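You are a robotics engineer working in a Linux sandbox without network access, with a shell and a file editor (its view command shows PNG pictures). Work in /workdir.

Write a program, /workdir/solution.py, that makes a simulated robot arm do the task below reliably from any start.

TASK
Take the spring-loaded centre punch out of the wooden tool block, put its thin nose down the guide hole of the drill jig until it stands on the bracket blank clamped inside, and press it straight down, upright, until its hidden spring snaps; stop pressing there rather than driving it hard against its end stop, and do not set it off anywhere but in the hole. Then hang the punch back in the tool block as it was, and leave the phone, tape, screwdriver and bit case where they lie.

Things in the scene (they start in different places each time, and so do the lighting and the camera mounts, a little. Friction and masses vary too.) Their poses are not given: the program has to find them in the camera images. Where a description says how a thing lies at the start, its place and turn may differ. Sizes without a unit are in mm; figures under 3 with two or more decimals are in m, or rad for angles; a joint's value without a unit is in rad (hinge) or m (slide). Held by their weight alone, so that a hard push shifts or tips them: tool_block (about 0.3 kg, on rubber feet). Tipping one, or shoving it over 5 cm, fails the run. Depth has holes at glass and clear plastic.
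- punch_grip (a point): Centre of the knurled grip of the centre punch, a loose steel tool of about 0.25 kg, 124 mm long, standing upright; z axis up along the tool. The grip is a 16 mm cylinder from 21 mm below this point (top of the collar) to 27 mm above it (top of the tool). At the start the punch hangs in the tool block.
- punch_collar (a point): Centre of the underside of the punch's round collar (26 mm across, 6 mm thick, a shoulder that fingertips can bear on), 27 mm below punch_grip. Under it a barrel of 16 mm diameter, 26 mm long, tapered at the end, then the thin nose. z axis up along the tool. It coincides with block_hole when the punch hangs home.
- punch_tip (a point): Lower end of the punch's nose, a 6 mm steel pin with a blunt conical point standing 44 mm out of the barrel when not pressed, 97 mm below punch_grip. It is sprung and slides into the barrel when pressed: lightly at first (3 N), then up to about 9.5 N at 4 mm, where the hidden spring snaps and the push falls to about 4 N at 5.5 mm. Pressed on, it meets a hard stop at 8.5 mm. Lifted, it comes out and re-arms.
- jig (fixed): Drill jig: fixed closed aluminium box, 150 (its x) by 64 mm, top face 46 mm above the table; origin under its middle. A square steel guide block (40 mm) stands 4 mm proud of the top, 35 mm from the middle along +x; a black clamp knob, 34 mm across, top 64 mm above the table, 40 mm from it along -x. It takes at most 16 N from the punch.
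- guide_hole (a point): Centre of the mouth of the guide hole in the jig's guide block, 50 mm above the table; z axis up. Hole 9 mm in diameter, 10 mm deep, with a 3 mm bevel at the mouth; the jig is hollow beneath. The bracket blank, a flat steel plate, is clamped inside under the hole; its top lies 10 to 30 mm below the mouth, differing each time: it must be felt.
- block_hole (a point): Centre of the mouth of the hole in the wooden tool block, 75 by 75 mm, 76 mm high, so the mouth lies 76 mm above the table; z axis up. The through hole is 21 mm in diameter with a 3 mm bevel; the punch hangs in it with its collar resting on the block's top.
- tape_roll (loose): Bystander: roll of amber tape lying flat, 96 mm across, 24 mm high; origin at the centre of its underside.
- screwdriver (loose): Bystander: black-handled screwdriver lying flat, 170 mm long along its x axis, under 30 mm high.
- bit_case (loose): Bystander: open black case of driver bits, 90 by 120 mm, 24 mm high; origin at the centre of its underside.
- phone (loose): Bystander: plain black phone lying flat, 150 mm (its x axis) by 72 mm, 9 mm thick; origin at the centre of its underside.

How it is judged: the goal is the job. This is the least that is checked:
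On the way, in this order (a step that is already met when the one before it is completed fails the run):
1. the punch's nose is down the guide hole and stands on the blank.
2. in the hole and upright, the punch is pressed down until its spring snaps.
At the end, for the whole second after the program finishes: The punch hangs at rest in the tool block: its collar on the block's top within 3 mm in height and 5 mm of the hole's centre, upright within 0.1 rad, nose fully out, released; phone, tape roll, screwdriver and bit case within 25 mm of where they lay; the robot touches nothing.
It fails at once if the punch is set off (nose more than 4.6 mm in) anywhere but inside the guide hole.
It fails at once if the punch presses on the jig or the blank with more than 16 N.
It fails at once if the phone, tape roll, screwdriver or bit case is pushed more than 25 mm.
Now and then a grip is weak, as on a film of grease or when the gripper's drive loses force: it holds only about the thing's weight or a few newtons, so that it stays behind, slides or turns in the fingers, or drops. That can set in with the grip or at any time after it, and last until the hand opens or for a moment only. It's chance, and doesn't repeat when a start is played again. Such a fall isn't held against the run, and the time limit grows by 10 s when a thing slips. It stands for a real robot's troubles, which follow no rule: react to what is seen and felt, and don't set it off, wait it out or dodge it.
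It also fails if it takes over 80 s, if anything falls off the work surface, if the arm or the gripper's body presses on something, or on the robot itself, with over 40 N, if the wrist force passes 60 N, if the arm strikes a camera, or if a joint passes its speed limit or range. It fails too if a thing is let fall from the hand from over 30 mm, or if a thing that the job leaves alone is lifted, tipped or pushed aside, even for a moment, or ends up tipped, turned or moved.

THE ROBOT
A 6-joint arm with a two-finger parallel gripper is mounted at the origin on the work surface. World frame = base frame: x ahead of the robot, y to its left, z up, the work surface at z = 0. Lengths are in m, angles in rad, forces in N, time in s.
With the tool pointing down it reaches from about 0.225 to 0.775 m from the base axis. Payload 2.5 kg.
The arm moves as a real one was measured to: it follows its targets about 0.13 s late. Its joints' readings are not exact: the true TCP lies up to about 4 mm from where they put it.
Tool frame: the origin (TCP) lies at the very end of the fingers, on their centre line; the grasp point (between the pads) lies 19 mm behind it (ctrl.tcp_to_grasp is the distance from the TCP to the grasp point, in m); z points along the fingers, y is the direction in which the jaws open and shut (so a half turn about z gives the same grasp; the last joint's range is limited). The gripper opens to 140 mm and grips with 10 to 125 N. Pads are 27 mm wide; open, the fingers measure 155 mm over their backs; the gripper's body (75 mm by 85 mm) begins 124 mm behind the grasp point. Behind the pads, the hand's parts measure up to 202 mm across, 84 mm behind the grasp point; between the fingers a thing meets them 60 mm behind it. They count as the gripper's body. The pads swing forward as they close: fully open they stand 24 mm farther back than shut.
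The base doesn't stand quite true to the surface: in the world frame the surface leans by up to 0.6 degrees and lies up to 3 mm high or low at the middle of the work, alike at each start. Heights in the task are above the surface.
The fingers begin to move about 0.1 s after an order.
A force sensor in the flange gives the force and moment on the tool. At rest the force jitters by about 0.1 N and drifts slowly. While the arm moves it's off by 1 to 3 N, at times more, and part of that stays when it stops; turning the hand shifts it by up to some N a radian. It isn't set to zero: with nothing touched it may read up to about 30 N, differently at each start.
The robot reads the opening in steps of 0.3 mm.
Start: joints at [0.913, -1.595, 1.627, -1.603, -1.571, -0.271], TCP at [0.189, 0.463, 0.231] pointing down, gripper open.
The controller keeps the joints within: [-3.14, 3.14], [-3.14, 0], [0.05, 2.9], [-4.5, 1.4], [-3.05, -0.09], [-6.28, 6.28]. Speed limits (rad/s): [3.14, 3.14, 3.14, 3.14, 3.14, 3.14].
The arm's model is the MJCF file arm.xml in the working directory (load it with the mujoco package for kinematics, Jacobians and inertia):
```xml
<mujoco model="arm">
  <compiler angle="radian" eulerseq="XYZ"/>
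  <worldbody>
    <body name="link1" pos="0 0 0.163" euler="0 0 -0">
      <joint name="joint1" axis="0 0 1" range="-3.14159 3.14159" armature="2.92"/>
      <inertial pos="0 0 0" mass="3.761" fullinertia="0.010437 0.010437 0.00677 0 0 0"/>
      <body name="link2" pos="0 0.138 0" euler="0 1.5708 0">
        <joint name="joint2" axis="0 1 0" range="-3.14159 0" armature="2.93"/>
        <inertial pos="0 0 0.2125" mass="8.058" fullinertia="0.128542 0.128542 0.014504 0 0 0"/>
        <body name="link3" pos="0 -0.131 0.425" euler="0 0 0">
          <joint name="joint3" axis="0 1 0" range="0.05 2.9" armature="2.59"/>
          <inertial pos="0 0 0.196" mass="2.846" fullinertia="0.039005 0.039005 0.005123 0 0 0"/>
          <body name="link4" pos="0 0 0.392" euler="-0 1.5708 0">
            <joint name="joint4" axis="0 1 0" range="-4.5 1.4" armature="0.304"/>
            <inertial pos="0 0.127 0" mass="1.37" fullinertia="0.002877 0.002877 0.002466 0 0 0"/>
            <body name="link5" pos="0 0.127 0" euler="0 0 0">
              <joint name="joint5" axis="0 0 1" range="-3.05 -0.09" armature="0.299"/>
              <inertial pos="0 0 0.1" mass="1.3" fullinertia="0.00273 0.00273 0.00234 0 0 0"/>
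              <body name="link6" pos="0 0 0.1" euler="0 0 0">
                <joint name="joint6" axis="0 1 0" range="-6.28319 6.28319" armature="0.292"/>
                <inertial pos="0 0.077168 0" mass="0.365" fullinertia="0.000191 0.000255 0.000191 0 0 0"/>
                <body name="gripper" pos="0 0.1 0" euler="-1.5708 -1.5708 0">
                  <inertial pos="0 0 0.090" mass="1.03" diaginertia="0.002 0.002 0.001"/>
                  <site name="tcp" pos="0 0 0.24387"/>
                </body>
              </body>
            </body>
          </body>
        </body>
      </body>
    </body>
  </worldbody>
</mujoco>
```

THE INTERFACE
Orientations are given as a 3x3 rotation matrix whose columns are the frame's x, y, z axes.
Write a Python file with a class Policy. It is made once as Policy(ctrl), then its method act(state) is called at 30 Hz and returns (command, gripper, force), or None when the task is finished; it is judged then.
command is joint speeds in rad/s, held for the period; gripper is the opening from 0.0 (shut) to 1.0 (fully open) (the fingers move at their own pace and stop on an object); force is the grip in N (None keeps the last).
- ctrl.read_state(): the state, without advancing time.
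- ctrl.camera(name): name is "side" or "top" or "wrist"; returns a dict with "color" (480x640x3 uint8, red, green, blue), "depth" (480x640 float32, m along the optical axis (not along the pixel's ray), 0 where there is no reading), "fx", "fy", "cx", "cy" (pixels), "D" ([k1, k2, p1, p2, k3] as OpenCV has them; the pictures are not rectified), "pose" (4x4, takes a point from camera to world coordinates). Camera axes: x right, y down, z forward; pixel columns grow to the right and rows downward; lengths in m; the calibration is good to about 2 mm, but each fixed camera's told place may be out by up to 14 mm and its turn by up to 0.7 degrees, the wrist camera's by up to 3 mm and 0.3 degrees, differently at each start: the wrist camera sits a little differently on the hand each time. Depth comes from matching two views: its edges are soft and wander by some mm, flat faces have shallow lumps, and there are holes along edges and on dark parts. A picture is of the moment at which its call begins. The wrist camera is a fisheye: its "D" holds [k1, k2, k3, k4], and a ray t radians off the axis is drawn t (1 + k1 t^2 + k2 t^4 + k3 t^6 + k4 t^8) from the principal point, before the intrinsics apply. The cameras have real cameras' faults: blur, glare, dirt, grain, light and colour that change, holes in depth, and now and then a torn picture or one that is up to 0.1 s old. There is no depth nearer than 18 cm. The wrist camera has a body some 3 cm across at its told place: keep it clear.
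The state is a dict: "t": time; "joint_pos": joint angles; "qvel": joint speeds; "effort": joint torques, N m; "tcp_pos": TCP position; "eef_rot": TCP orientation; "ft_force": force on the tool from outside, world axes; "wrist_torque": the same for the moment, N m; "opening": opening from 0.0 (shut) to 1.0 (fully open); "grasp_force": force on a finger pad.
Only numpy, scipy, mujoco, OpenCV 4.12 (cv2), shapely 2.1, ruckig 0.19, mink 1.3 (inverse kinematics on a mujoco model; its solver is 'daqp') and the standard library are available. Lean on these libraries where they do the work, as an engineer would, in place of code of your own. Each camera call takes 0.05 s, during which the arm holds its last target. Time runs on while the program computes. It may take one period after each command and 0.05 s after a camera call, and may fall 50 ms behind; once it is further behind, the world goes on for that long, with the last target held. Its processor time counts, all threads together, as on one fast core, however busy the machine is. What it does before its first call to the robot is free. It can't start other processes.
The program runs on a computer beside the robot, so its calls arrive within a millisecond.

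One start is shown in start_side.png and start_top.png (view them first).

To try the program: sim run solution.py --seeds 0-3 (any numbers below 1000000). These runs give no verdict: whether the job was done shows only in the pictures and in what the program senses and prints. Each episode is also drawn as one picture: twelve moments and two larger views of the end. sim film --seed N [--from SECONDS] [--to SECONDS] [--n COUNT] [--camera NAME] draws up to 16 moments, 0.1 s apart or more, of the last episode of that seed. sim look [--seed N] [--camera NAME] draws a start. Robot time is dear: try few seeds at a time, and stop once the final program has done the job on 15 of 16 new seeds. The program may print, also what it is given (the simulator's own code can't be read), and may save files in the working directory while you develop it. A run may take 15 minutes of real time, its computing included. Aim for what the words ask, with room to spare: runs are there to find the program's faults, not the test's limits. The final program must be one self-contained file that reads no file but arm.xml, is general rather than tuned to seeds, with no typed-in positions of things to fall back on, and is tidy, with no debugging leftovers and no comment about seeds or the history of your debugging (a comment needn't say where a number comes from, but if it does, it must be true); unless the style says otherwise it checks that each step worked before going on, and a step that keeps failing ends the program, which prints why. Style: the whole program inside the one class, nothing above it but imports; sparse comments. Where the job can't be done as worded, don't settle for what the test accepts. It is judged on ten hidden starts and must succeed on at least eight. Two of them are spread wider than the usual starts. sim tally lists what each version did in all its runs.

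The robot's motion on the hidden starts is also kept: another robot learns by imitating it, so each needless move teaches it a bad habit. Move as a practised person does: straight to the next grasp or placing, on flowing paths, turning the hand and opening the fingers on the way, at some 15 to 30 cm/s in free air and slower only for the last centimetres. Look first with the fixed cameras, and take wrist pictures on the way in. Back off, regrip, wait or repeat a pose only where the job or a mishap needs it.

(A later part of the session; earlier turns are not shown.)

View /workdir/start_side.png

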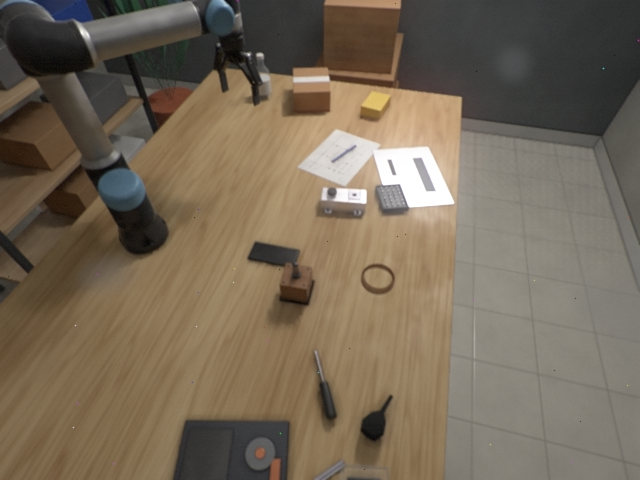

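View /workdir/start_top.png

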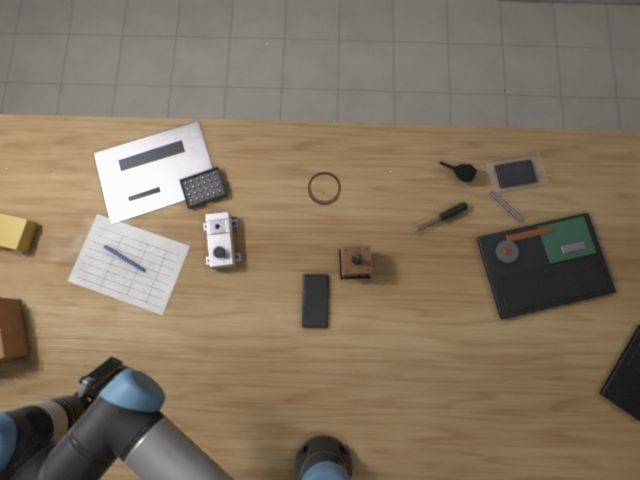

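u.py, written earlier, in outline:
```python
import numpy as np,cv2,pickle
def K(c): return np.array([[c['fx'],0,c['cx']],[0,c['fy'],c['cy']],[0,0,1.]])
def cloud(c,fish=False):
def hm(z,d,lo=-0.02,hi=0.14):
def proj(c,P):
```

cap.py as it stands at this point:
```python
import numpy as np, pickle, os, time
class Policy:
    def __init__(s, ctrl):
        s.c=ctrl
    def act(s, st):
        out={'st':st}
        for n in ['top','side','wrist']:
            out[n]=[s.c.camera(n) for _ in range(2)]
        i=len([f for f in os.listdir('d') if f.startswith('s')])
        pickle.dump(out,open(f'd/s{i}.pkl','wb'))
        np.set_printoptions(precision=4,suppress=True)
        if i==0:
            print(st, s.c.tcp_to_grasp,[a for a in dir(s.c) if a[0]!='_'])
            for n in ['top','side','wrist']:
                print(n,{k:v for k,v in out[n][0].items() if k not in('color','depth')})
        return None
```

```bash
cd /workdir; cat > solution.py <<'E'
from collections import deque
from types import SimpleNamespace

import cv2
import mujoco
import numpy as np
from ruckig import ControlInterface, InputParameter, OutputParameter, Result, Ruckig, Synchronization
from scipy.ndimage import gaussian_filter1d
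from scipy.optimize import least_squares
from scipy.spatial.transform import Rotation


class Policy:
    """Takes the centre punch from its block, fires it in the jig's guide hole and hangs it back.

    A hand pose is (x, y, z, yaw, pitch). The punch is placed by the centre of its collar's
    underside and its upward axis; `hold` is that point's (x, z) in the tool frame and the
    axis's tilt between the pads.
    """

    DT = 1 / 30
    SPAN = 0.140
    FLANGE = 0.24387
    UP = np.array([0.0, 0.0, 1.0])
    # Radius, lower end and upper end of the grip, collar, barrel and nose.
    PUNCH = ((0.008, 0.0, 0.054), (0.013, 0.0, 0.006), (0.008, -0.024, 0.006), (0.003, -0.070, 0.0))
    NOSE = 0.070
    BLOCK_TOP = 0.076
    GRIP_AT = 0.008
    TRAVEL = 0.27
    FEEL = 0.012

    class Failed(Exception):
        pass

    class Dropped(Exception):
        pass

    def __init__(self, ctrl):
        self.ctrl = ctrl
        self.model = mujoco.MjModel.from_xml_path("arm.xml")
        self.data = mujoco.MjData(self.model)
        self.otg, self.plan, self.step = Ruckig(5, self.DT), InputParameter(5), OutputParameter(5)
        timed, free = Synchronization.Time, Synchronization.No
        self.plan.per_dof_synchronization = [timed, timed, free, timed, timed]
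        self.plan.max_acceleration = [0.7, 0.7, 0.8, 2.5, 2.0]
        self.plan.max_jerk = [5.0, 5.0, 7.0, 15.0, 12.0]
        self.script = None
        self.rays = {}
        self.wrenches = deque(maxlen=8)
        self.opening, self.force = self.SPAN, 50.0
        self.hold = None
        self.fired = False

    def act(self, state):
        self.state = state
        self.wrenches.append(np.r_[state["ft_force"], state["wrist_torque"]])
        if self.script is None:
            self.q = np.array(state["joint_pos"], float)
            place, turn = self.forward(self.q)
            self.plan.current_position = [*place, np.arctan2(turn[1, 0], turn[0, 0]), 0.0]
            self.aim(self.pose)
            self.script = self.job()
        try:
            if self.hold is not None and self.gap < 0.008:
                self.hold = None
                self.script.throw(self.Dropped())
            else:
                next(self.script)
        except StopIteration:
            return None
        except self.Failed as reason:
            print(f"Giving up: {reason}")
            return None
        self.arrived = self.otg.update(self.plan, self.step) == Result.Finished
        self.step.pass_to_input(self.plan)
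        speeds = (self.inverse(self.pose, self.q) - self.q) / self.DT
        speeds /= max(1.0, np.abs(speeds).max() / 2.5)
        self.q = self.q + speeds * self.DT
        return speeds, self.opening / self.SPAN, self.force

    # The job

    def job(self):
        self.calibrate()
        self.survey()
        fell_at, misses = None, 0
        for _ in range(7):
            try:
                if fell_at is not None:
                    place, fell_at = fell_at, None
                    yield from self.retrieve(place)
                elif (yield from self.take()):
                    yield from self.mark()
                    misses += not self.fired
                if self.hold is not None:
                    yield from self.hang()
                if self.fired or misses == 2:
                    break
            except self.Dropped:
                print("The punch is not where it should be; looking for it.")
                fell_at = self.state["tcp_pos"].copy()
        else:
            raise self.Failed("the punch keeps getting away")
        yield from self.settle()
        if not self.fired:
            raise self.Failed("the punch could not be set off in the guide hole")
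        print("The punch was set off in the guide hole and hangs in its block again.")

    def take(self):
        """Grips the hanging punch and lifts it clear; false if the grip proves unsound."""
        yaw = self.nearest_yaw(np.arctan2(self.block[1], self.block[0]), 2 * np.pi)
        self.opening = 0.056
        above = np.r_[self.block + 0.090 * self.UP, yaw, 0.0]
        self.aim(above, climb=0.06)
        yield from self.until(lambda: self.remaining() < 0.025 and abs(self.pose[4]) < 0.1)
        collar = yield from self.insist(self.see_hanging, "the punch is not to be seen in its block")
        self.aim(np.r_[collar + self.GRIP_AT * self.UP, yaw, 0.0], climb=0.15)
        yield from self.until(lambda: self.pose[2] < collar[2] + 0.018)
        self.block = collar
        closer = self.see_hanging()
        if closer is not None:
            self.block = closer
        self.aim(np.r_[self.block + self.GRIP_AT * self.UP, yaw, 0.0], climb=0.15)
        self.opening = 0.030
        yield from self.until(lambda: self.arrived)
        if not (yield from self.grip([0.0, self.GRIP_AT, 0.0])):
            yield from self.let_go(0.03)
            return False
        return (yield from self.lift(self.block[2]))

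    def lift(self, floor):
        """Draws the punch straight up until the nose clears `floor`; false if it slid or turned."""
        before = self.hold.copy()
        self.aim(self.pose + np.r_[0, 0, floor + 0.028 - self.tip(planned=True)[2], 0, 0], climb=0.2)
        yield from self.until(lambda: self.tip(planned=True)[2] > floor + 0.020)
        self.see_hold(self.look(), floor)
        return abs(self.hold[1] - before[1]) < 0.005 and abs(self.hold[2] - before[2]) < 0.08

    def mark(self):
        """Carries the punch to the jig, stands it on the blank and sets it off."""
        yaw = self.pose[3]
        ahead = np.array([np.cos(yaw), np.sin(yaw), 0.0])
        if self.hole is None:
            self.hole = self.rough_hole + np.r_[self.block[:2] - self.rough_block[:2], 0.0]
        # The fingers hide what lies behind the nose, so the hole is kept just ahead of it.
        self.aim(self.tip_at(self.hole - 0.008 * ahead + 0.050 * self.UP, yaw), climb=0.05)
        yield from self.until(lambda: self.remaining() < 0.025)
        for nudge in ((0, 0), (0, 0), (0.004, 0), (-0.004, 0), (0, 0.004), (0, -0.004)):
            if not (yield from self.sight_hole(yaw, ahead)):
                return
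            mouth = self.hole + nudge[0] * ahead + nudge[1] * np.cross(self.UP, ahead)
            self.aim(self.tip_at(mouth + 0.010 * self.UP, yaw), climb=0.08, arrive=-self.FEEL)
            yield from self.until(lambda: self.arrived)
            if (yield from self.stand_on_blank()):
                self.fired = yield from self.press()
            else:
                print("The nose did not find the blank; trying again.")
            self.aim(np.r_[self.pose[:2], self.tip_at(mouth + 0.055 * self.UP, yaw)[2], self.pose[3:]], climb=0.15)
            yield from self.until(lambda: self.tip(planned=True)[2] > mouth[2] + 0.045)
            self.see_hold(self.look(), self.hole[2])
            if self.fired or self.state["t"] > 60:
                return

    def sight_hole(self, yaw, ahead):
        """Locates the guide hole while closing in; true once two pictures agree."""
        last = None
        for back in (0.025, 0.04, 0.01, 0.025, 0.04, 0.01):
            view = self.look()
            self.see_hold(view, self.hole[2] + 0.014)
            seen = self.see_hole(view, self.hole, 0.0045, 0.0075, 0.035)
            if seen is None:
                self.aim(self.tip_at(self.hole - back * ahead + 0.050 * self.UP, yaw))
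                yield from self.until(lambda: self.arrived)
                continue
            self.hole = seen
            if last is not None and np.linalg.norm(seen - last) < 0.003:
                return True
            last = seen
            self.aim(self.tip_at(seen + 0.026 * self.UP, yaw), climb=0.06)
            yield
            yield from self.until(lambda: self.remaining() < 0.005 and self.tip(planned=True)[2] < seen[2] + 0.037)
        print("The guide hole is not to be seen.")
        return False

    def stand_on_blank(self):
        """Lowers the nose too gently to set it off, yielding sideways; true if it stops well inside."""
        resting = 0
        for _ in range(240):
            depth = self.hole[2] - self.tip()[2]
            if depth < -0.003:
                self.tare()
            load = self.load(self.tip())
            resting = resting + 1 if load[2] > 2.2 else max(resting - 2, 0)
            if resting >= 9 and depth > 0.007 and np.hypot(*load[:2]) < 1.5:
                return True
            if resting >= 40 or depth > 0.040 + self.hold[1]:
                break
            self.creep(self.FEEL * np.clip((4.0 - load[2]) / 2.5, -1.5, 1.0), load)
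            yield
        return False

    def press(self):
        """Pushes down until the force has peaked and collapsed, stopping short of the end stop."""
        start = peak_at = self.tip()[2]
        peak = 0.0
        while start - self.tip()[2] < 0.006 + self.hold[1]:
            height, load = self.tip()[2], self.load(self.tip())
            if load[2] > peak:
                peak, peak_at = load[2], height
            if load[2] > 12.5:
                break
            if peak > 7.5 and load[2] < peak - 3.0 and peak_at - height > 0.0012:
                return True
            self.creep(0.006, load)
            yield
        print("No snap was felt.")
        return False

    def hang(self):
        """Carries the punch over the block, lowers it until the collar seats and lets go."""
        clear = self.block + 0.035 * self.UP
        if self.tip(planned=True)[2] < self.block[2] + 0.010:
            self.aim(self.pose + np.r_[0, 0, clear[2] - self.tip(planned=True)[2], 0, 0], climb=0.15)
            yield from self.until(lambda: self.tip(planned=True)[2] > self.block[2] + 0.005)
        yaw = self.hanging_yaw()
        self.aim(self.tip_at(clear, yaw), climb=0.1)
        yield from self.until(lambda: self.remaining() < 0.012 and abs(self.pose[4] + self.hold[2]) < 0.03)
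        view = self.look()
        self.see_hold(view, self.block[2])
        seen = self.see_hole(view, self.block, 0.0105, 0.0135, 0.030)
        if seen is not None and np.linalg.norm(seen - self.block) > 0.004:
            self.block = seen
        self.aim(self.tip_at(self.block + 0.012 * self.UP, yaw), climb=0.15)
        yield from self.until(lambda: self.remaining() < 0.002 and abs(self.pose[4] + self.hold[2]) < 0.01)
        self.aim(self.tip_at(self.block + (0.031 - self.NOSE) * self.UP, yaw), climb=0.15, arrive=-0.04)
        self.tare()
        yield from self.until(lambda: self.arrived or self.load(self.tip())[2] > 6.0)
        seated = yield from self.seat()
        yield from self.let_go(0.075 if seated else 0.09)
        if self.see_hanging() is None:
            yield from self.settle()
            if self.see_hanging() is None:
                raise self.Dropped()

    def seat(self):
        """Lowers the barrel into the block, yielding sideways, until the collar takes the weight."""
        resting = 0
        for _ in range(150):
            collar = self.tip() + self.NOSE * self.UP
            height = collar[2] - self.block[2]
            if height > 0.029 and np.abs(self.load(collar)[2]) < 4.0:
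                self.tare()
            load = self.load(collar - min(height, 0.026) * self.UP)
            resting = resting + 1 if load[2] > 2.0 else 0
            if height < 0.004 and resting >= 2 or height < -0.003 - self.hold[1]:
                return True
            if resting > 30:
                break
            speed = np.clip(4.0 * (height - 0.002), 0.009, 0.04)
            self.creep(speed * np.clip((4.0 - load[2]) / 2.0, -0.5, 1.0), load * (height < 0.024))
            yield
        return False

    def retrieve(self, place):
        """Finds the loose punch and, unless it fell home, picks it up ready to be hung."""
        self.opening = 0.056
        collar, axis, scene = yield from self.search(place)
        if np.linalg.norm(collar - self.block) < 0.006 and axis[2] > np.cos(0.1):
            return
        pose, hold = self.plan_grasp(collar, axis, scene)
        back = -self.rotation(pose)[:, 2]
        self.opening = 0.040
        self.aim(np.r_[pose[:2] + 0.07 * back[:2], max(self.pose[2], pose[2] + 0.07), pose[3:]])
        yield from self.until(lambda: self.remaining() < 0.03 and np.abs(self.pose[3:] - pose[3:]).max() < 0.1)
        self.aim(pose + np.r_[0.07 * back, 0, 0], climb=0.2)
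        yield from self.until(lambda: self.arrived)
        view = self.look()
        near = view.points[np.abs(self.off_punch(view.points, collar, axis)) < 0.010]
        near = near[near[:, 2] > self.ground(near) + 0.004]
        if len(near) < 40:
            raise self.Dropped()
        collar, axis = self.fit_punch(near, collar, axis)
        pose, hold = self.grasp_on(collar, axis, pose[3], pose[4])
        for _ in self.straight(pose, 0.08):
            yield
        self.force = 80.0
        gripped = yield from self.grip(hold)
        self.force = 50.0 if not gripped else self.force
        if not gripped:
            yield from self.let_go(0.08)
            raise self.Dropped()
        if axis[2] > 0.7:
            yield from self.straight(pose + np.r_[0.04 * axis, 0, 0], 0.08)
        self.aim(np.r_[self.pose[:2], self.block[2] + 0.125, self.pose[3:]], climb=0.2)
        yield from self.until(lambda: self.pose[2] > self.block[2] + 0.105)
        self.see_hold(self.look(), self.block[2])

    def search(self, place):
        """Looks round `place` until the punch is seen lying still."""
        self.aim(np.r_[self.pose[:2], max(self.pose[2], 0.2), self.pose[3:]])
        yield from self.until(lambda: self.pose[2] > 0.17)
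        for spot, back in ((place, 0.05), (place, 0.2), (self.block, 0.06), ((self.block + self.hole) / 2, 0.25)):
            bearing = np.arctan2(spot[1], spot[0])
            reach = np.clip(np.hypot(*spot[:2]) - back, 0.28, 0.72)
            self.aim([reach * np.cos(bearing), reach * np.sin(bearing), 0.2, self.nearest_yaw(bearing, 2 * np.pi), 0.0])
            yield from self.settle()
            last = None
            for _ in range(16):
                view = self.look()
                found = self.see_loose(view)
                if found is None and last is None:
                    break
                if found is not None and last is not None and np.abs(np.r_[found[0] - last[0], 0.03 * (found[1] - last[1])]).max() < 0.002:
                    return *found, view.points
                last = found
                yield from self.pause(0.3)
        raise self.Failed("the punch was lost and is nowhere to be seen")

    def plan_grasp(self, collar, axis, scene):
        """The reachable grasp most nearly along the punch that touches nothing else."""
        others = scene[(scene[:, 2] > self.ground(scene) + 0.006) & (self.off_punch(scene, collar, axis) > 0.008)]
        lean, heading = np.arccos(axis[2]), np.arctan2(axis[1], axis[0])
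        yaw = self.nearest_yaw(heading, np.pi)
        side = np.sign(np.cos(yaw - heading))
        for slant in (0.8, 0.6, 0.4, 0.2, 0.0):
            pose, hold = self.grasp_on(collar, axis, yaw, side * min(slant, lean))
            x, y, z = np.abs((others - pose[:3]) @ self.rotation(pose) + [0, 0, -0.002]).T
            behind = (others - pose[:3]) @ self.rotation(pose)[:, 2] < 0.002
            struck = behind & (((x < 0.015) & (y < 0.030)) | ((z > 0.06) & (x < 0.045) & (y < 0.07)))
            if struck.sum() < 6 and self.reachable(pose):
                return pose, hold
        raise self.Failed("the punch lies where the fingers cannot get at it")

    def grasp_on(self, collar, axis, yaw, pitch):
        """Hand pose and hold that put the pads on the grip, clear of the collar and the table."""
        if axis[2] < 0.95:
            yaw += (np.arctan2(axis[1], axis[0]) - yaw + np.pi / 2) % np.pi - np.pi / 2
        turn = self.rotation([0, 0, 0, yaw, pitch])
        own = axis @ turn
        tilt = np.arctan2(own[0], -own[2])
        place = collar + (self.GRIP_AT + 0.018 * abs(np.sin(tilt))) * axis + 0.008 * abs(np.sin(tilt)) * turn[:, 2]
        place[2] = max(place[2], self.ground(place) + 0.003 + 0.0135 * abs(np.sin(pitch)))
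        local = (collar - place) @ turn
        return np.r_[place, yaw, pitch], [local[0], local[2], tilt]

    def hanging_yaw(self):
        for turn in (0.0, 0.5, -0.5, 1.0, -1.0, 1.5, -1.5, 2.2, -2.2, 3.0):
            yaw = self.pose[3] + turn
            if abs(self.hold[2]) < 0.1 or self.reachable(self.tip_at(self.block, yaw)):
                return yaw
        raise self.Failed("the block cannot be reached with the punch held as it is")

    # Fingers

    @property
    def gap(self):
        return self.state["opening"] * self.SPAN

    def grip(self, hold):
        self.opening = 0.0
        firm = 0
        for _ in range(30):
            yield
            firm = firm + 1 if self.state["grasp_force"] > 0.6 * self.force else 0
            if firm >= 3:
                break
        if firm < 3 or not 0.011 < self.gap < 0.019:
            print("The grip is not sound; gripping again.")
            return False
        self.hold = np.array(hold)
        return True

    def let_go(self, rise):
        self.hold, self.opening, self.force = None, 0.056, 50.0
        self.aim(np.r_[self.state["tcp_pos"], self.pose[3:]])
        for _ in range(30):
            yield
            if self.gap > 0.030:
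                break
        height = self.pose[2] + rise
        self.aim(np.r_[self.pose[:2], height, self.pose[3:]], climb=0.2)
        yield from self.until(lambda: self.pose[2] > height - 0.008)

    def tip(self, planned=False):
        if planned:
            place, turn = self.pose[:3], self.rotation(self.pose)
        else:
            place, turn = self.state["tcp_pos"], self.state["eef_rot"]
        collar, axis = self.held(self.hold)
        return place + turn @ (collar - self.NOSE * axis)

    def tip_at(self, point, yaw):
        """Hand pose that holds the punch upright with its tip at `point`."""
        pose = np.r_[point, yaw, -self.hold[2]]
        collar, axis = self.held(self.hold)
        pose[:3] -= self.rotation(pose) @ (collar - self.NOSE * axis)
        return pose

    @staticmethod
    def held(hold):
        x, z, tilt = hold
        return np.stack([x, 0 * x, z], -1), np.stack([np.sin(tilt), 0 * x, -np.cos(tilt)], -1)

    # Force

    def tare(self):
        self.zero = np.mean(self.wrenches, 0)

    def load(self, contact):
        """Force at `contact`; its level part comes from the moment, which is far less noisy."""
        wrench = (self.wrenches[-1] + self.wrenches[-2]) / 2 - self.zero
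        arm = contact - self.state["tcp_pos"] + self.FLANGE * self.state["eef_rot"][:, 2]
        up = wrench[2]
        return np.array([(wrench[4] + arm[0] * up) / arm[2], (arm[1] * up - wrench[3]) / arm[2], up])

    # Motion

    @property
    def pose(self):
        return np.array(self.plan.current_position)

    @staticmethod
    def rotation(pose):
        return Rotation.from_euler("ZYX", [pose[3], pose[4], np.pi]).as_matrix()

    def nearest_yaw(self, yaw, period):
        """The equivalent of `yaw` that keeps the last joint nearest the middle of its range."""
        neutral = self.pose[3] + self.q[5]
        return neutral + (yaw - neutral + period / 2) % period - period / 2

    def forward(self, q):
        self.data.qpos[:] = q
        mujoco.mj_kinematics(self.model, self.data)
        mujoco.mj_comPos(self.model, self.data)
        return self.data.site_xpos[0].copy(), self.data.site_xmat[0].reshape(3, 3).copy()

    def inverse(self, pose, q):
        goal, jac = self.rotation(pose), np.zeros((6, 6))
        for _ in range(3):
            place, turn = self.forward(q)
            mujoco.mj_jacSite(self.model, self.data, jac[:3], jac[3:], 0)
            error = np.r_[pose[:3] - place, Rotation.from_matrix(goal @ turn.T).as_rotvec()]
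            q = q + jac.T @ np.linalg.solve(jac @ jac.T + 1e-5 * np.eye(6), error)
            q = np.clip(q, self.model.jnt_range[:, 0] + 0.05, self.model.jnt_range[:, 1] - 0.05)
        return q

    def reachable(self, goal):
        q = self.q
        for pose in np.linspace(self.pose, goal, 10)[1:]:
            q = self.inverse(pose, q)
            miss = np.linalg.norm(self.forward(q)[0] - pose[:3])
            wrist = self.data.body("link5").xpos
            if miss > 0.002 or not (0.35 < q[2] < 2.5 and -2.7 < q[4] < -0.45) or wrist[2] < 0.16 or np.hypot(*wrist[:2]) < 0.24:
                return False
        return True

    def aim(self, pose, speed=TRAVEL, climb=0.15, arrive=0.0):
        """Steers towards `pose`; height runs on its own timing, so that moves blend into arcs."""
        level = np.abs(np.asarray(pose[:2]) - self.pose[:2]) + 1e-6
        speed *= level.max() / np.linalg.norm(level)
        self.plan.control_interface = ControlInterface.Position
        self.plan.target_position = list(pose)
        self.plan.target_velocity = [0.0, 0.0, arrive, 0.0, 0.0]
        self.plan.max_velocity = [speed, speed, climb, 1.1, 0.8]
        self.arrived = False

    def straight(self, pose, speed):
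        way = np.abs(pose[:3] - self.pose[:3]) + 1e-3
        way *= speed / np.linalg.norm(way)
        self.aim(pose, np.hypot(*way[:2]), way[2])
        yield from self.until(lambda: self.arrived)

    def creep(self, down, load):
        size = np.hypot(*load[:2]) + 1e-9
        give = load[:2] / size * np.clip(0.002 * (size - 0.3), 0.0, 0.008)
        self.plan.control_interface = ControlInterface.Velocity
        self.plan.target_velocity = [*give, -down, 0.0, 0.0]

    def remaining(self):
        return np.linalg.norm(np.array(self.plan.target_position[:2]) - self.pose[:2])

    def until(self, done):
        for _ in range(300):
            if done():
                return
            yield
        raise self.Failed("a move did not finish")

    def pause(self, seconds):
        for _ in range(round(seconds / self.DT)):
            yield

    def settle(self):
        yield from self.until(lambda: self.arrived)
        yield from self.pause(0.15)

    def insist(self, see, complaint):
        for _ in range(5):
            seen = see()
            if seen is not None:
                return seen
            yield from self.pause(0.2)
        raise self.Failed(complaint)

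    # Vision

    def points(self, name, picture):
        """The picture's depth as world points, one for each pixel."""
        lens = self.lens(picture)
        if name not in self.rays:
            pixels = np.mgrid[0:640:8, 0:480:8].T.reshape(-1, 1, 2) + 3.5
            undistort = cv2.fisheye.undistortPoints if name == "wrist" else cv2.undistortPoints
            coarse = np.clip(undistort(pixels, *lens), -20, 20).reshape(60, 80, 2).astype(np.float32)
            rays = cv2.resize(coarse, (640, 480), interpolation=cv2.INTER_LINEAR)
            self.rays[name] = np.dstack([rays, np.ones((480, 640), np.float32)])
        return cv2.transform(self.rays[name] * picture["depth"][..., None], picture["pose"][:3])

    @staticmethod
    def lens(picture):
        matrix = np.array([[picture["fx"], 0, picture["cx"]], [0, picture["fy"], picture["cy"]], [0, 0, 1.0]])
        return matrix, np.asarray(picture["D"], float)

    def sample(self, picture, points):
        """Brightness of a wrist picture at a grid of world points."""
        local = (points.reshape(-1, 3) - picture["pose"][:3, 3]) @ picture["pose"][:3, :3]
        pixels = cv2.fisheye.distortPoints((local[:, :2] / local[:, 2:])[:, None], *self.lens(picture))
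        grey = cv2.cvtColor(picture["color"], cv2.COLOR_RGB2GRAY).astype(np.float32)
        return cv2.remap(grey, pixels.reshape(*points.shape[:2], 2).astype(np.float32), None, cv2.INTER_LINEAR)

    def calibrate(self):
        """Finds where the wrist camera really sits from the edges of the open fingertips."""
        hand = np.eye(4)
        hand[:3, :3], hand[:3, 3] = self.state["eef_rot"], self.state["tcp_pos"]
        scan, tips = np.arange(-0.008, 0.008, 0.0002), -0.024
        self.shift = np.zeros(3)
        for _ in range(3):
            picture = self.ctrl.camera("wrist")
            self.mount = np.linalg.inv(hand) @ picture["pose"]

            def edge(x, y):
                grid = np.stack([x, y, np.full_like(x, tips)], -1) @ hand[:3, :3].T + hand[:3, 3]
                return scan[gaussian_filter1d(self.sample(picture, grid).mean(0), 4, order=1).argmin()]

            inner, front = [], []
            for side in (-1, 1):
                across, along = np.meshgrid(scan, np.linspace(-0.006, 0.006, 12))
                inner.append(side * (self.SPAN / 2 + edge(along, side * (self.SPAN / 2 + across))))
                across, along = np.meshgrid(scan, np.linspace(0.0015, 0.005, 6))
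                front.append(0.0135 - edge(0.0135 - across, inner[-1] + side * along))
            scale = self.SPAN / (inner[1] - inner[0])
            camera = self.mount[:3, 3]
            seen = camera + scale * (np.array([np.mean(front), np.mean(inner), tips]) - camera)
            shift = np.array([0.0135, 0.0, tips]) - seen
            if abs(front[0] - front[1]) < 0.002 and np.abs(shift).max() < 0.006:
                self.shift = shift * [1, 1, 0]
                return
        print("The fingertips were not made out; using the wrist camera's told place.")

    def survey(self):
        """Finds the block and the jig by their height and size in a fixed camera's depth."""
        for name in ("top", "top", "side", "side"):
            picture = self.ctrl.camera(name)
            cloud = self.points(name, picture)
            reach = np.hypot(cloud[..., 0], cloud[..., 1])
            valid = (picture["depth"] > 0) & (cloud[..., 0] > 0.1) & (reach > 0.2) & (reach < 0.9) & (cloud[..., 2] > -0.05)
            table = cloud[valid][::20]
            plane = np.array([0.0, 0.0, np.median(table[:, 2])])
            for band in (0.015, 0.008, 0.005):
                flat = table[np.abs(table[:, 2] - table[:, :2] @ plane[:2] - plane[2]) < band]
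                plane = np.linalg.lstsq(np.c_[flat[:, :2], np.ones(len(flat))], flat[:, 2], rcond=None)[0]
            cloud[..., 2] -= cloud[..., :2] @ plane[:2] + plane[2]
            height = np.where(valid, cloud[..., 2], 0.0)
            block = self.find_box(cloud, (height > 0.062) & (height < 0.14), (0.075, 0.075), self.BLOCK_TOP)
            jig = self.find_box(cloud, (height > 0.034) & (height < 0.075), (0.150, 0.064), 0.048)
            if block is None or jig is None:
                continue
            middle, along, top = jig
            ends = [top[np.linalg.norm(top[:, :2] - middle - end * 0.04 * along, axis=1) < 0.014, 2] for end in (-1, 1)]
            knob = np.argmax([np.median(end) if len(end) else np.inf for end in ends])
            self.rough_hole = np.r_[middle + (1 - 2 * knob) * 0.035 * along, 0.050]
            self.rough_block = np.r_[block[0], self.BLOCK_TOP]
            self.block, self.hole = self.rough_block.copy(), None
            self.scene = cloud[valid & (height > 0.006) & (height < 0.2)]
            return
        raise self.Failed("the tool block and the jig are not both to be seen")

    @staticmethod
    def find_box(cloud, mask, size, height):
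        mask = cv2.morphologyEx(mask.astype(np.uint8), cv2.MORPH_CLOSE, np.ones((3, 3))), mask
        count, labels, stats, _ = cv2.connectedComponentsWithStats(cv2.morphologyEx(mask[0], cv2.MORPH_OPEN, np.ones((3, 3))))
        best, least = None, 0.045
        for label in range(1, count):
            if not 200 < stats[label, cv2.CC_STAT_AREA] < 6000:
                continue
            top = cloud[(labels == label) & mask[1]]
            middle, sides, angle = cv2.minAreaRect(1000 * top[:, :2])
            error = np.abs(np.sort(sides)[::-1] / 1000 - size).sum() + abs(np.median(top[:, 2]) - height)
            if error < least:
                angle = np.radians(angle + 90 * (sides[1] > sides[0]))
                best, least = (np.array(middle) / 1000, np.array([np.cos(angle), np.sin(angle)]), top), error
        return best

    def look(self):
        """A wrist picture with the hand's pose at its moment and its world points."""
        picture = dict(self.ctrl.camera("wrist"))
        hand = picture["pose"] @ np.linalg.inv(self.mount)
        picture["pose"] = picture["pose"].copy()
        picture["pose"][:3, 3] += hand[:3, :3] @ self.shift
        window = np.s_[70:360, 130:510]
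        points = self.points("wrist", picture)[window][picture["depth"][window] > 0]
        self.state = self.ctrl.read_state()
        return SimpleNamespace(picture=picture, place=hand[:3, 3], turn=hand[:3, :3], points=points)

    def ground(self, points):
        """Height of the table, from the block and the jig that stand on it."""
        way = self.hole - self.block
        share = (points[..., :2] - self.block[:2]) @ way[:2] / (way[:2] @ way[:2])
        return self.block[2] - self.BLOCK_TOP + share * (way[2] + self.BLOCK_TOP - 0.050)

    def off_punch(self, points, collar, axis):
        """Signed distance of points from the punch's surface."""
        offset = points - collar
        along = (offset * axis).sum(-1)
        radius = np.sqrt(np.maximum((offset * offset).sum(-1) - along * along, 0.0))
        least = np.inf
        for size, low, high in self.PUNCH:
            out, beyond = radius - size, np.maximum(low - along, along - high)
            least = np.minimum(least, np.where((out > 0) & (beyond > 0), np.hypot(out, beyond), np.maximum(out, beyond)))
        return least

    def refine(self, points, placing, start):
        fit = least_squares(lambda p: 1000 * self.off_punch(points, *placing(p)), start,
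                            loss="cauchy", f_scale=0.7, x_scale="jac", max_nfev=15)
        return fit.x, np.mean(np.abs(fit.fun) < 1.8)

    def see_hanging(self):
        """The collar's place if the punch hangs in the block."""
        view = self.look()
        near = view.points[np.abs(view.points[:, :2] - self.block[:2]).max(1) < 0.075]
        top = near[np.abs(near[:, 2] - self.block[2]) < 0.012]
        if len(top) < 200:
            return None
        level = np.median(top[:, 2])
        local = (near - view.place) @ view.turn
        fingers = (local[:, 2] < 0.004) & (np.abs(local[:, 1]) > 0.017)
        shaft = near[~fingers & (near[:, 2] > level + 0.004) & (near[:, 2] < level + 0.075)]
        if len(shaft) < 30:
            return None
        start = np.median(shaft[shaft[:, 2] > np.median(shaft[:, 2])], 0)[:2].astype(float)
        middle, share = self.refine(shaft[::1 + len(shaft) // 300], lambda p: (np.r_[p, level], self.UP), start)
        around = top[np.linalg.norm(top[:, :2] - middle, axis=1) < 0.032]
        if share < 0.6 or len(around) < 60:
            return None
        return np.r_[middle, np.median(around[:, 2])]

    def see_hold(self, view, floor):
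        """Updates the hold if the picture shows that the punch has slid or turned in the fingers."""
        local = (view.points[view.points[:, 2] > floor + 0.005] - view.place) @ view.turn
        x, y, z = local.T
        beyond = (z > 0.002) & (np.abs(y) < 0.013)
        local = local[((np.abs(y) < 0.005) | beyond) & (np.abs(x) < 0.09) & (z > -0.058) & (z < 0.12)]
        if len(local) < 15:
            return
        local = local[::1 + len(local) // 150]
        shift, slide, swing = (a.ravel() for a in np.meshgrid([-0.003, 0, 0.003], np.arange(-0.008, 0.046, 0.002), np.arange(-0.48, 0.5, 0.06)))
        x, z = self.hold[0], self.hold[1] + slide + 0.015
        holds = np.array([x * np.cos(swing) - z * np.sin(swing) + shift, x * np.sin(swing) + z * np.cos(swing) - 0.015, self.hold[2] + swing])
        collars, axes = (a[:, None].astype(np.float32) for a in self.held(holds))
        cost = np.minimum(np.abs(self.off_punch(local[::2].astype(np.float32), collars, axes)), 0.004).mean(1)
        hold, share = self.refine(local, self.held, holds[:, np.argmin(cost + 0.002 * np.abs(slide) + 0.0002 * np.abs(swing))])
        (collar, axis), (old_collar, old_axis) = self.held(hold), self.held(self.hold)
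        moved = np.linalg.norm(collar - old_collar - self.NOSE * (axis - old_axis))
        if share > 0.6 and moved > 0.003:
            print(f"The punch has moved {1000 * moved:.0f} mm in the fingers.")
            self.hold = hold

    def see_hole(self, view, guess, bore, mouth, reach):
        """The centre of the mouth of a dark round hole in a level face near `guess`."""
        near = view.points[np.abs(view.points[:, :2] - guess[:2]).max(1) < reach + 0.02]
        face = near[np.abs(near[:, 2] - guess[2]) < 0.012]
        if len(face) < 150:
            return None
        level = np.median(face[:, 2])
        cell, rim = 0.0007, mouth + 0.005
        span = cell * np.arange(-round((reach + rim) / cell), round((reach + rim) / cell) + 1)
        x, y = np.meshgrid(guess[0] + span, guess[1] + span)
        grid = np.dstack([x, y, np.full_like(x, level)])
        image = np.log(self.sample(view.picture, grid) + 15)
        u, v = cell * np.mgrid[-round(rim / cell):round(rim / cell) + 1, -round(rim / cell):round(rim / cell) + 1]
        radius, sector = np.hypot(u, v), np.floor(np.arctan2(u, v) / (np.pi / 4)) % 8

        def mean(mask):
            return cv2.filter2D(image, -1, (mask / mask.sum()).astype(np.float32), borderType=cv2.BORDER_REPLICATE)

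        ring = np.sort([mean((radius > mouth) & (radius < rim) & (sector == k)) for k in range(8)], 0)
        core = mean(radius < bore)
        contrast = np.where(np.hypot(x - guess[0], y - guess[1]) < reach, ring[2] - core, 0.0)
        for _ in range(3):
            best = np.unravel_index(contrast.argmax(), contrast.shape)
            if contrast[best] < 0.25:
                break
            apart = np.hypot(x - x[best], y - y[best])
            contrast[apart < rim] = 0.0
            weight = np.where(apart < 0.004, np.maximum(core[apart < 0.004].min() + 0.08 - core, 0.0), 0.0)
            centre = np.tensordot(weight, grid, 2) / weight.sum()
            distance = np.linalg.norm(near[:, :2] - centre[:2], axis=1)
            around = near[(distance > mouth + 0.002) & (distance < mouth + 0.011), 2]
            around = around[around < level + 0.02]
            if len(around) < 40 or np.mean(np.abs(around - level) < 0.006) < 0.85:
                continue
            # The dark core is the bore, which begins 3 mm below the mouth.
            top, camera = np.median(around), view.picture["pose"][:3, 3]
            centre = camera + (centre - camera) * (camera[2] - top + 0.003) / (camera[2] - level)
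            return np.r_[centre[:2], top]
        return None

    def see_loose(self, view):
        """The collar and axis of the punch among the things that were not there at the start."""
        cell, size = 0.004, 500

        def cells(points):
            return tuple(np.clip((points[:, :2] + 1.0) / cell, 0, size - 1).astype(int).T)

        before = np.zeros((size, size), np.float32)
        scene = self.scene + np.r_[self.block[:2] - self.rough_block[:2], 0.0]
        np.maximum.at(before, cells(scene), np.minimum(scene[:, 2], self.BLOCK_TOP))
        before = cv2.dilate(before, np.ones((5, 5)))
        points = view.points[(view.points - view.place) @ view.turn[:, 2] > 0.005]
        height = points[:, 2] - self.ground(points)
        points = points[(height > before[cells(points)] + 0.008) & (height < 0.19) & (np.hypot(*points[:, :2].T) < 0.9)]
        grid = np.zeros((size, size), np.uint8)
        grid[cells(points)] = 1
        labels = cv2.connectedComponents(cv2.dilate(grid, np.ones((2, 2))))[1][cells(points)]
        best, most = None, 30
        for label in np.argsort(-np.bincount(labels, minlength=1))[:4]:
            blob = points[labels == label].astype(float)
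            if len(blob) < 40:
                break
            middle = blob.mean(0)
            line = np.linalg.svd(blob - middle, full_matrices=False)[2][0]
            if not 0.03 < np.ptp(blob @ line) < 0.14:
                continue
            sight = middle - view.picture["pose"][:3, 3]
            sight -= line * (sight @ line)
            middle += 0.005 * sight / np.linalg.norm(sight)
            for axis in (line, -line):
                collars = middle + np.arange(-0.04, 0.03, 0.002)[:, None, None] * axis
                cost = np.minimum(np.abs(self.off_punch(blob, collars, axis)), 0.005).mean(1)
                found = self.fit_punch(blob, collars[cost.argmin(), 0], axis)
                error = np.abs(self.off_punch(blob, *found))
                score = np.maximum(1 - error / 0.003, 0).sum()
                if np.mean(error < 0.002) > 0.7 and score > most and found[1][2] > -0.5:
                    best, most = found, score
        return best

    def fit_punch(self, points, collar, axis):
        across = np.linalg.svd(axis[None])[2][1:]

        def placing(p):
            turned = axis + p[3:] @ across
            return p[:3], turned / np.linalg.norm(turned)

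        return placing(self.refine(points[::1 + len(points) // 400], placing, np.r_[collar, 0.0, 0.0])[0])
E
cat > off.py <<'E'
from u import *
import glob,time
from solution import Policy
class C:
    def camera(s,n): return s.p[n]
    def read_state(s): return s.st
def mk(o):
    c=C(); c.p={n:o[n][0] for n in('top','side','wrist')}; c.st=o['st']; p=Policy(c); p.state=o['st']; return c,p
if __name__=='__main__':
  for i in range(8):
    c,p=mk(pickle.load(open(f'd/s{i}.pkl','rb'))); t=time.process_time(); p.calibrate(); p.survey(); a=(p.rough_block,p.rough_hole); t=time.process_time()-t
    c.p['top']=dict(c.p['top'],depth=c.p['top']['depth']*0+1.26)
    try: p.survey()
    except Exception as e: print(repr(e))
    print(p.shift*1e3,*a,p.rough_block,p.rough_hole,round(t,3))
  mount=p.mount
  for f in sorted(glob.glob('d/e_*')):
    log,pics=pickle.load(open(f,'rb')); D={t:(st,c) for t,st,c in pics}
    c=C();p=Policy(c);p.mount=mount;p.shift=np.zeros(3);c.p={'top':D['top'][1]};p.survey()
    for t,st,pic in pics[1:]:
        if t=='side': continue
        c.p['wrist']=pic;c.st=st;t0=time.process_time()
        if st['opening']>.3:
            r=p.see_hanging()
            if r is not None: p.block=r
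        else:
            if p.hold is None: p.hold=np.array([0,.01,0])
            v=p.look(); p.see_hold(v,.076); r=(p.hold,p.see_hole(v,p.rough_hole+np.r_[p.block[:2]-p.rough_block[:2],0],.0045,.0075,.035),p.see_hole(v,p.block,.0105,.0135,.03))
        print(t,st['tcp_pos'],r,round(time.process_time()-t0,3))
E
OMP_NUM_THREADS=1 OPENBLAS_NUM_THREADS=1 python off.py
```

```text
[2.521 0.073 0.   ] [0.6461 0.2543 0.076 ] [ 0.5508 -0.2081  0.05  ] [0.6442 0.264  0.076 ] [ 0.5533 -0.1959  0.05  ] 0.166
[0.4911 0.7761 0.    ] [ 0.4109 -0.1988  0.076 ] [0.577  0.2301 0.05  ] [ 0.4169 -0.1869  0.076 ] [0.5838 0.2444 0.05  ] 0.108
[1.3361 2.8146 0.    ] [ 0.5936 -0.0907  0.076 ] [0.4215 0.2233 0.05  ] [ 0.6025 -0.112   0.076 ] [0.4311 0.2045 0.05  ] 0.093
[2.1293 0.0384 0.    ] [0.5929 0.1953 0.076 ] [ 0.6828 -0.1323  0.05  ] [0.5743 0.2044 0.076 ] [ 0.6684 -0.1242  0.05  ] 0.091
[ 0.0017  0.7116 -0.    ] [0.6438 0.172  0.076 ] [ 0.6055 -0.2716  0.05  ] [0.6437 0.174  0.076 ] [ 0.6113 -0.2768  0.05  ] 0.089
[-2.1  0.  -0. ] [ 0.4994 -0.194   0.076 ] [0.4667 0.0819 0.05  ] [ 0.4957 -0.1933  0.076 ] [0.4603 0.0862 0.05  ] 0.097
[ 0.3138 -0.4412  0.    ] [0.6011 0.3144 0.076 ] [ 0.6677 -0.2494  0.05  ] [0.6184 0.3343 0.076 ] [ 0.6746 -0.2363  0.05  ] 0.081
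[0.9395 1.4265 0.    ] [ 0.5977 -0.2178  0.076 ] [0.4205 0.2998 0.05  ] [ 0.5913 -0.2092  0.076 ] [0.4173 0.3051 0.05  ] 0.088
mv [0.1954 0.4564 0.2277] None 0.037
mv [0.2594 0.4105 0.2173] None 0.011
mv [0.3426 0.3588 0.2067] None 0.012
mv [0.4259 0.3071 0.1962] [0.5792 0.1931 0.0769] 0.037
mv [0.5092 0.2553 0.1856] [0.5799 0.1935 0.0777] 0.025
mv [0.5796 0.2058 0.1748] [0.5796 0.1946 0.0782] 0.026
above [0.5913 0.1946 0.17  ] [0.5791 0.1952 0.0785] 0.027
above [0.5913 0.1946 0.17  ] [0.5794 0.1951 0.0785] 0.025
mv [0.5907 0.1947 0.1677] [0.5793 0.195  0.0784] 0.03
mv [0.5884 0.1948 0.1456] [0.5796 0.1948 0.0784] 0.029
mv [0.586  0.1948 0.1189] [0.5796 0.194  0.0784] 0.024
mv [0.5835 0.1949 0.0939] [0.5795 0.1936 0.0784] 0.032
pre [0.5824 0.1949 0.0884] [0.5797 0.1936 0.0784] 0.026
shut [0.5824 0.1949 0.0886] (array([0.  , 0.01, 0.  ]), None, array([0.5807, 0.1966, 0.0783])) 0.094
up [0.5822 0.1949 0.1847] (array([0.  , 0.01, 0.  ]), None, array([0.5803, 0.1965, 0.0783])) 0.073
mv [0.5913 0.1808 0.1848] (array([0.  , 0.01, 0.  ]), None, array([0.5796, 0.196 , 0.0785])) 0.082
mv [0.617  0.0913 0.1848] (array([0.  , 0.01, 0.  ]), array([ 0.6724, -0.1314,  0.0496]), array([0.5801, 0.1967, 0.079 ])) 0.129
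mv [ 0.6426 -0.0086  0.1848] (array([0.  , 0.01, 0.  ]), array([ 0.6741, -0.131 ,  0.0503]), array([0.5806, 0.1968, 0.0797])) 0.132
mv [ 0.6682 -0.105   0.1847] (array([0.  , 0.01, 0.  ]), array([ 0.6747, -0.1315,  0.0507]), array([0.5813, 0.1968, 0.0805])) 0.116
jig [ 0.6818 -0.1317  0.1847] (array([0.  , 0.01, 0.  ]), array([ 0.6748, -0.1319,  0.051 ]), array([0.5812, 0.1965, 0.0805])) 0.122
jig2 [ 0.6818 -0.1317  0.1547] (array([0.  , 0.01, 0.  ]), array([ 0.6613, -0.1328,  0.0511]), array([0.5813, 0.1962, 0.0807])) 0.115
jig3 [ 0.6818 -0.1317  0.1447] (array([0.  , 0.01, 0.  ]), array([ 0.6638, -0.1327,  0.0513]), array([0.5811, 0.1967, 0.0807])) 0.123
back [0.5822 0.1949 0.1847] (array([0.  , 0.01, 0.  ]), None, array([0.5803, 0.1965, 0.0782])) 0.081
rel [0.5824 0.1949 0.0894] [0.5793 0.1937 0.0784] 0.025
mv [0.1954 0.4563 0.2283] None 0.024
mv [0.2466 0.3926 0.2205] None 0.012
mv [0.3049 0.3095 0.2125] None 0.012
mv [0.3632 0.2263 0.2045] None 0.012
mv [0.4214 0.143  0.1965] None 0.012
mv [0.4797 0.0597 0.1886] [ 0.6001 -0.107   0.0743] 0.026
mv [ 0.538  -0.0237  0.1806] [ 0.6014 -0.1065  0.0747] 0.025
mv [ 0.5868 -0.0847  0.1723] [ 0.6016 -0.1058  0.075 ] 0.029
above [ 0.5923 -0.0903  0.17  ] [ 0.6014 -0.1059  0.0751] 0.026
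above [ 0.5923 -0.0903  0.17  ] [ 0.6014 -0.1052  0.0751] 0.024
mv [ 0.5934 -0.0915  0.1678] [ 0.6017 -0.106   0.0751] 0.025
mv [ 0.5966 -0.0952  0.1456] [ 0.6017 -0.106   0.0751] 0.026
mv [ 0.5999 -0.0991  0.119 ] [ 0.6013 -0.1055  0.0753] 0.028
mv [ 0.6031 -0.103   0.0931] [ 0.6015 -0.1055  0.0756] 0.029
pre [ 0.6052 -0.1053  0.0851] [ 0.6015 -0.1057  0.0756] 0.03
shut [ 0.6051 -0.1054  0.085 ] (array([0.  , 0.01, 0.  ]), None, array([ 0.6068, -0.0943,  0.0757])) 0.085
up [ 0.6051 -0.1053  0.1847] (array([0.  , 0.01, 0.  ]), None, array([ 0.6046, -0.1028,  0.075 ])) 0.09
mv [ 0.5923 -0.0911  0.1846] (array([0.  , 0.01, 0.  ]), None, array([ 0.6044, -0.1025,  0.075 ])) 0.101
mv [ 0.5438 -0.0013  0.1849] (array([0.  , 0.01, 0.  ]), None, array([ 0.6039, -0.1032,  0.0744])) 0.073
mv [0.494  0.0986 0.1848] (array([0.  , 0.01, 0.  ]), None, array([ 0.6034, -0.1036,  0.0738])) 0.065
mv [0.444  0.1954 0.1848] (array([0.  , 0.01, 0.  ]), array([0.43  , 0.2121, 0.0491]), None) 0.079
jig [0.4212 0.2241 0.1848] (array([0.  , 0.01, 0.  ]), array([0.4298, 0.2099, 0.0488]), None) 0.091
jig2 [0.4212 0.2241 0.1548] (array([0.  , 0.01, 0.  ]), array([0.4296, 0.2098, 0.0492]), None) 0.09
The punch has moved 3 mm in the fingers.
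jig3 [0.4211 0.2241 0.1448] (array([-0.0008,  0.0097, -0.0585]), array([0.4296, 0.2097, 0.0489]), None) 0.083
The punch has moved 6 mm in the fingers.
back [ 0.605  -0.1053  0.1847] (array([-0.001 ,  0.0036, -0.0551]), None, array([ 0.6046, -0.1028,  0.075 ])) 0.084
rel [ 0.6052 -0.1053  0.0861] [ 0.6013 -0.1023  0.0757] 0.034
mv [0.1954 0.4568 0.228 ] None 0.026
mv [0.2593 0.4245 0.2186] None 0.012
mv [0.3425 0.3898 0.2092] None 0.012
mv [0.4258 0.3551 0.1997] [0.616  0.2595 0.076 ] 0.035
mv [0.5091 0.3204 0.1903] [0.6291 0.2502 0.0764] 0.031
mv [0.5923 0.2857 0.1809] [0.6292 0.2512 0.0764] 0.034
above [0.6453 0.2538 0.17  ] [0.6297 0.2523 0.0767] 0.03
above [0.6453 0.2537 0.17  ] [0.6298 0.2522 0.0766] 0.027
mv [0.6445 0.2537 0.1677] [0.6297 0.2521 0.0766] 0.031
mv [0.6414 0.2533 0.1456] [0.6295 0.2522 0.0766] 0.027
mv [0.6381 0.253  0.119 ] [0.6294 0.252  0.0767] 0.028
mv [0.6348 0.2526 0.0934] [0.6292 0.2516 0.0768] 0.029
pre [0.6331 0.2524 0.0865] [0.6289 0.2519 0.0768] 0.028
shut [0.633  0.2526 0.0867] (array([0.  , 0.01, 0.  ]), None, array([0.6293, 0.2574, 0.0768])) 0.095
up [0.6329 0.2524 0.1847] (array([0.  , 0.01, 0.  ]), None, array([0.63  , 0.2536, 0.0765])) 0.084
mv [0.6265 0.2382 0.1847] (array([0.  , 0.01, 0.  ]), None, array([0.63  , 0.2536, 0.0764])) 0.091
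mv [0.6114 0.1486 0.1848] (array([0.  , 0.01, 0.  ]), None, array([0.6306, 0.2536, 0.0767])) 0.092
mv [0.596  0.0486 0.1848] (array([0.  , 0.01, 0.  ]), array([ 0.5348, -0.2075,  0.0469]), array([0.6319, 0.2536, 0.0769])) 0.111
mv [ 0.5805 -0.0513  0.1848] (array([0.  , 0.01, 0.  ]), array([ 0.5358, -0.2079,  0.047 ]), array([0.6333, 0.2534, 0.0774])) 0.135
mv [ 0.5651 -0.1511  0.1848] (array([0.  , 0.01, 0.  ]), array([ 0.5372, -0.2079,  0.0475]), array([0.6335, 0.2539, 0.0775])) 0.138
jig [ 0.5503 -0.208   0.1848] (array([0.  , 0.01, 0.  ]), array([ 0.539 , -0.208 ,  0.0476]), array([0.6344, 0.2548, 0.0776])) 0.148
jig2 [ 0.5503 -0.208   0.1548] (array([0.  , 0.01, 0.  ]), array([ 0.5235, -0.2029,  0.0478]), None) 0.134
jig3 [ 0.5503 -0.208   0.1448] (array([0.  , 0.01, 0.  ]), None, None) 0.14
back [0.6329 0.2524 0.1847] (array([0.  , 0.01, 0.  ]), None, array([0.6299, 0.2536, 0.0764])) 0.089
rel [0.6331 0.2524 0.0876] [0.6291 0.2509 0.0769] 0.033
```

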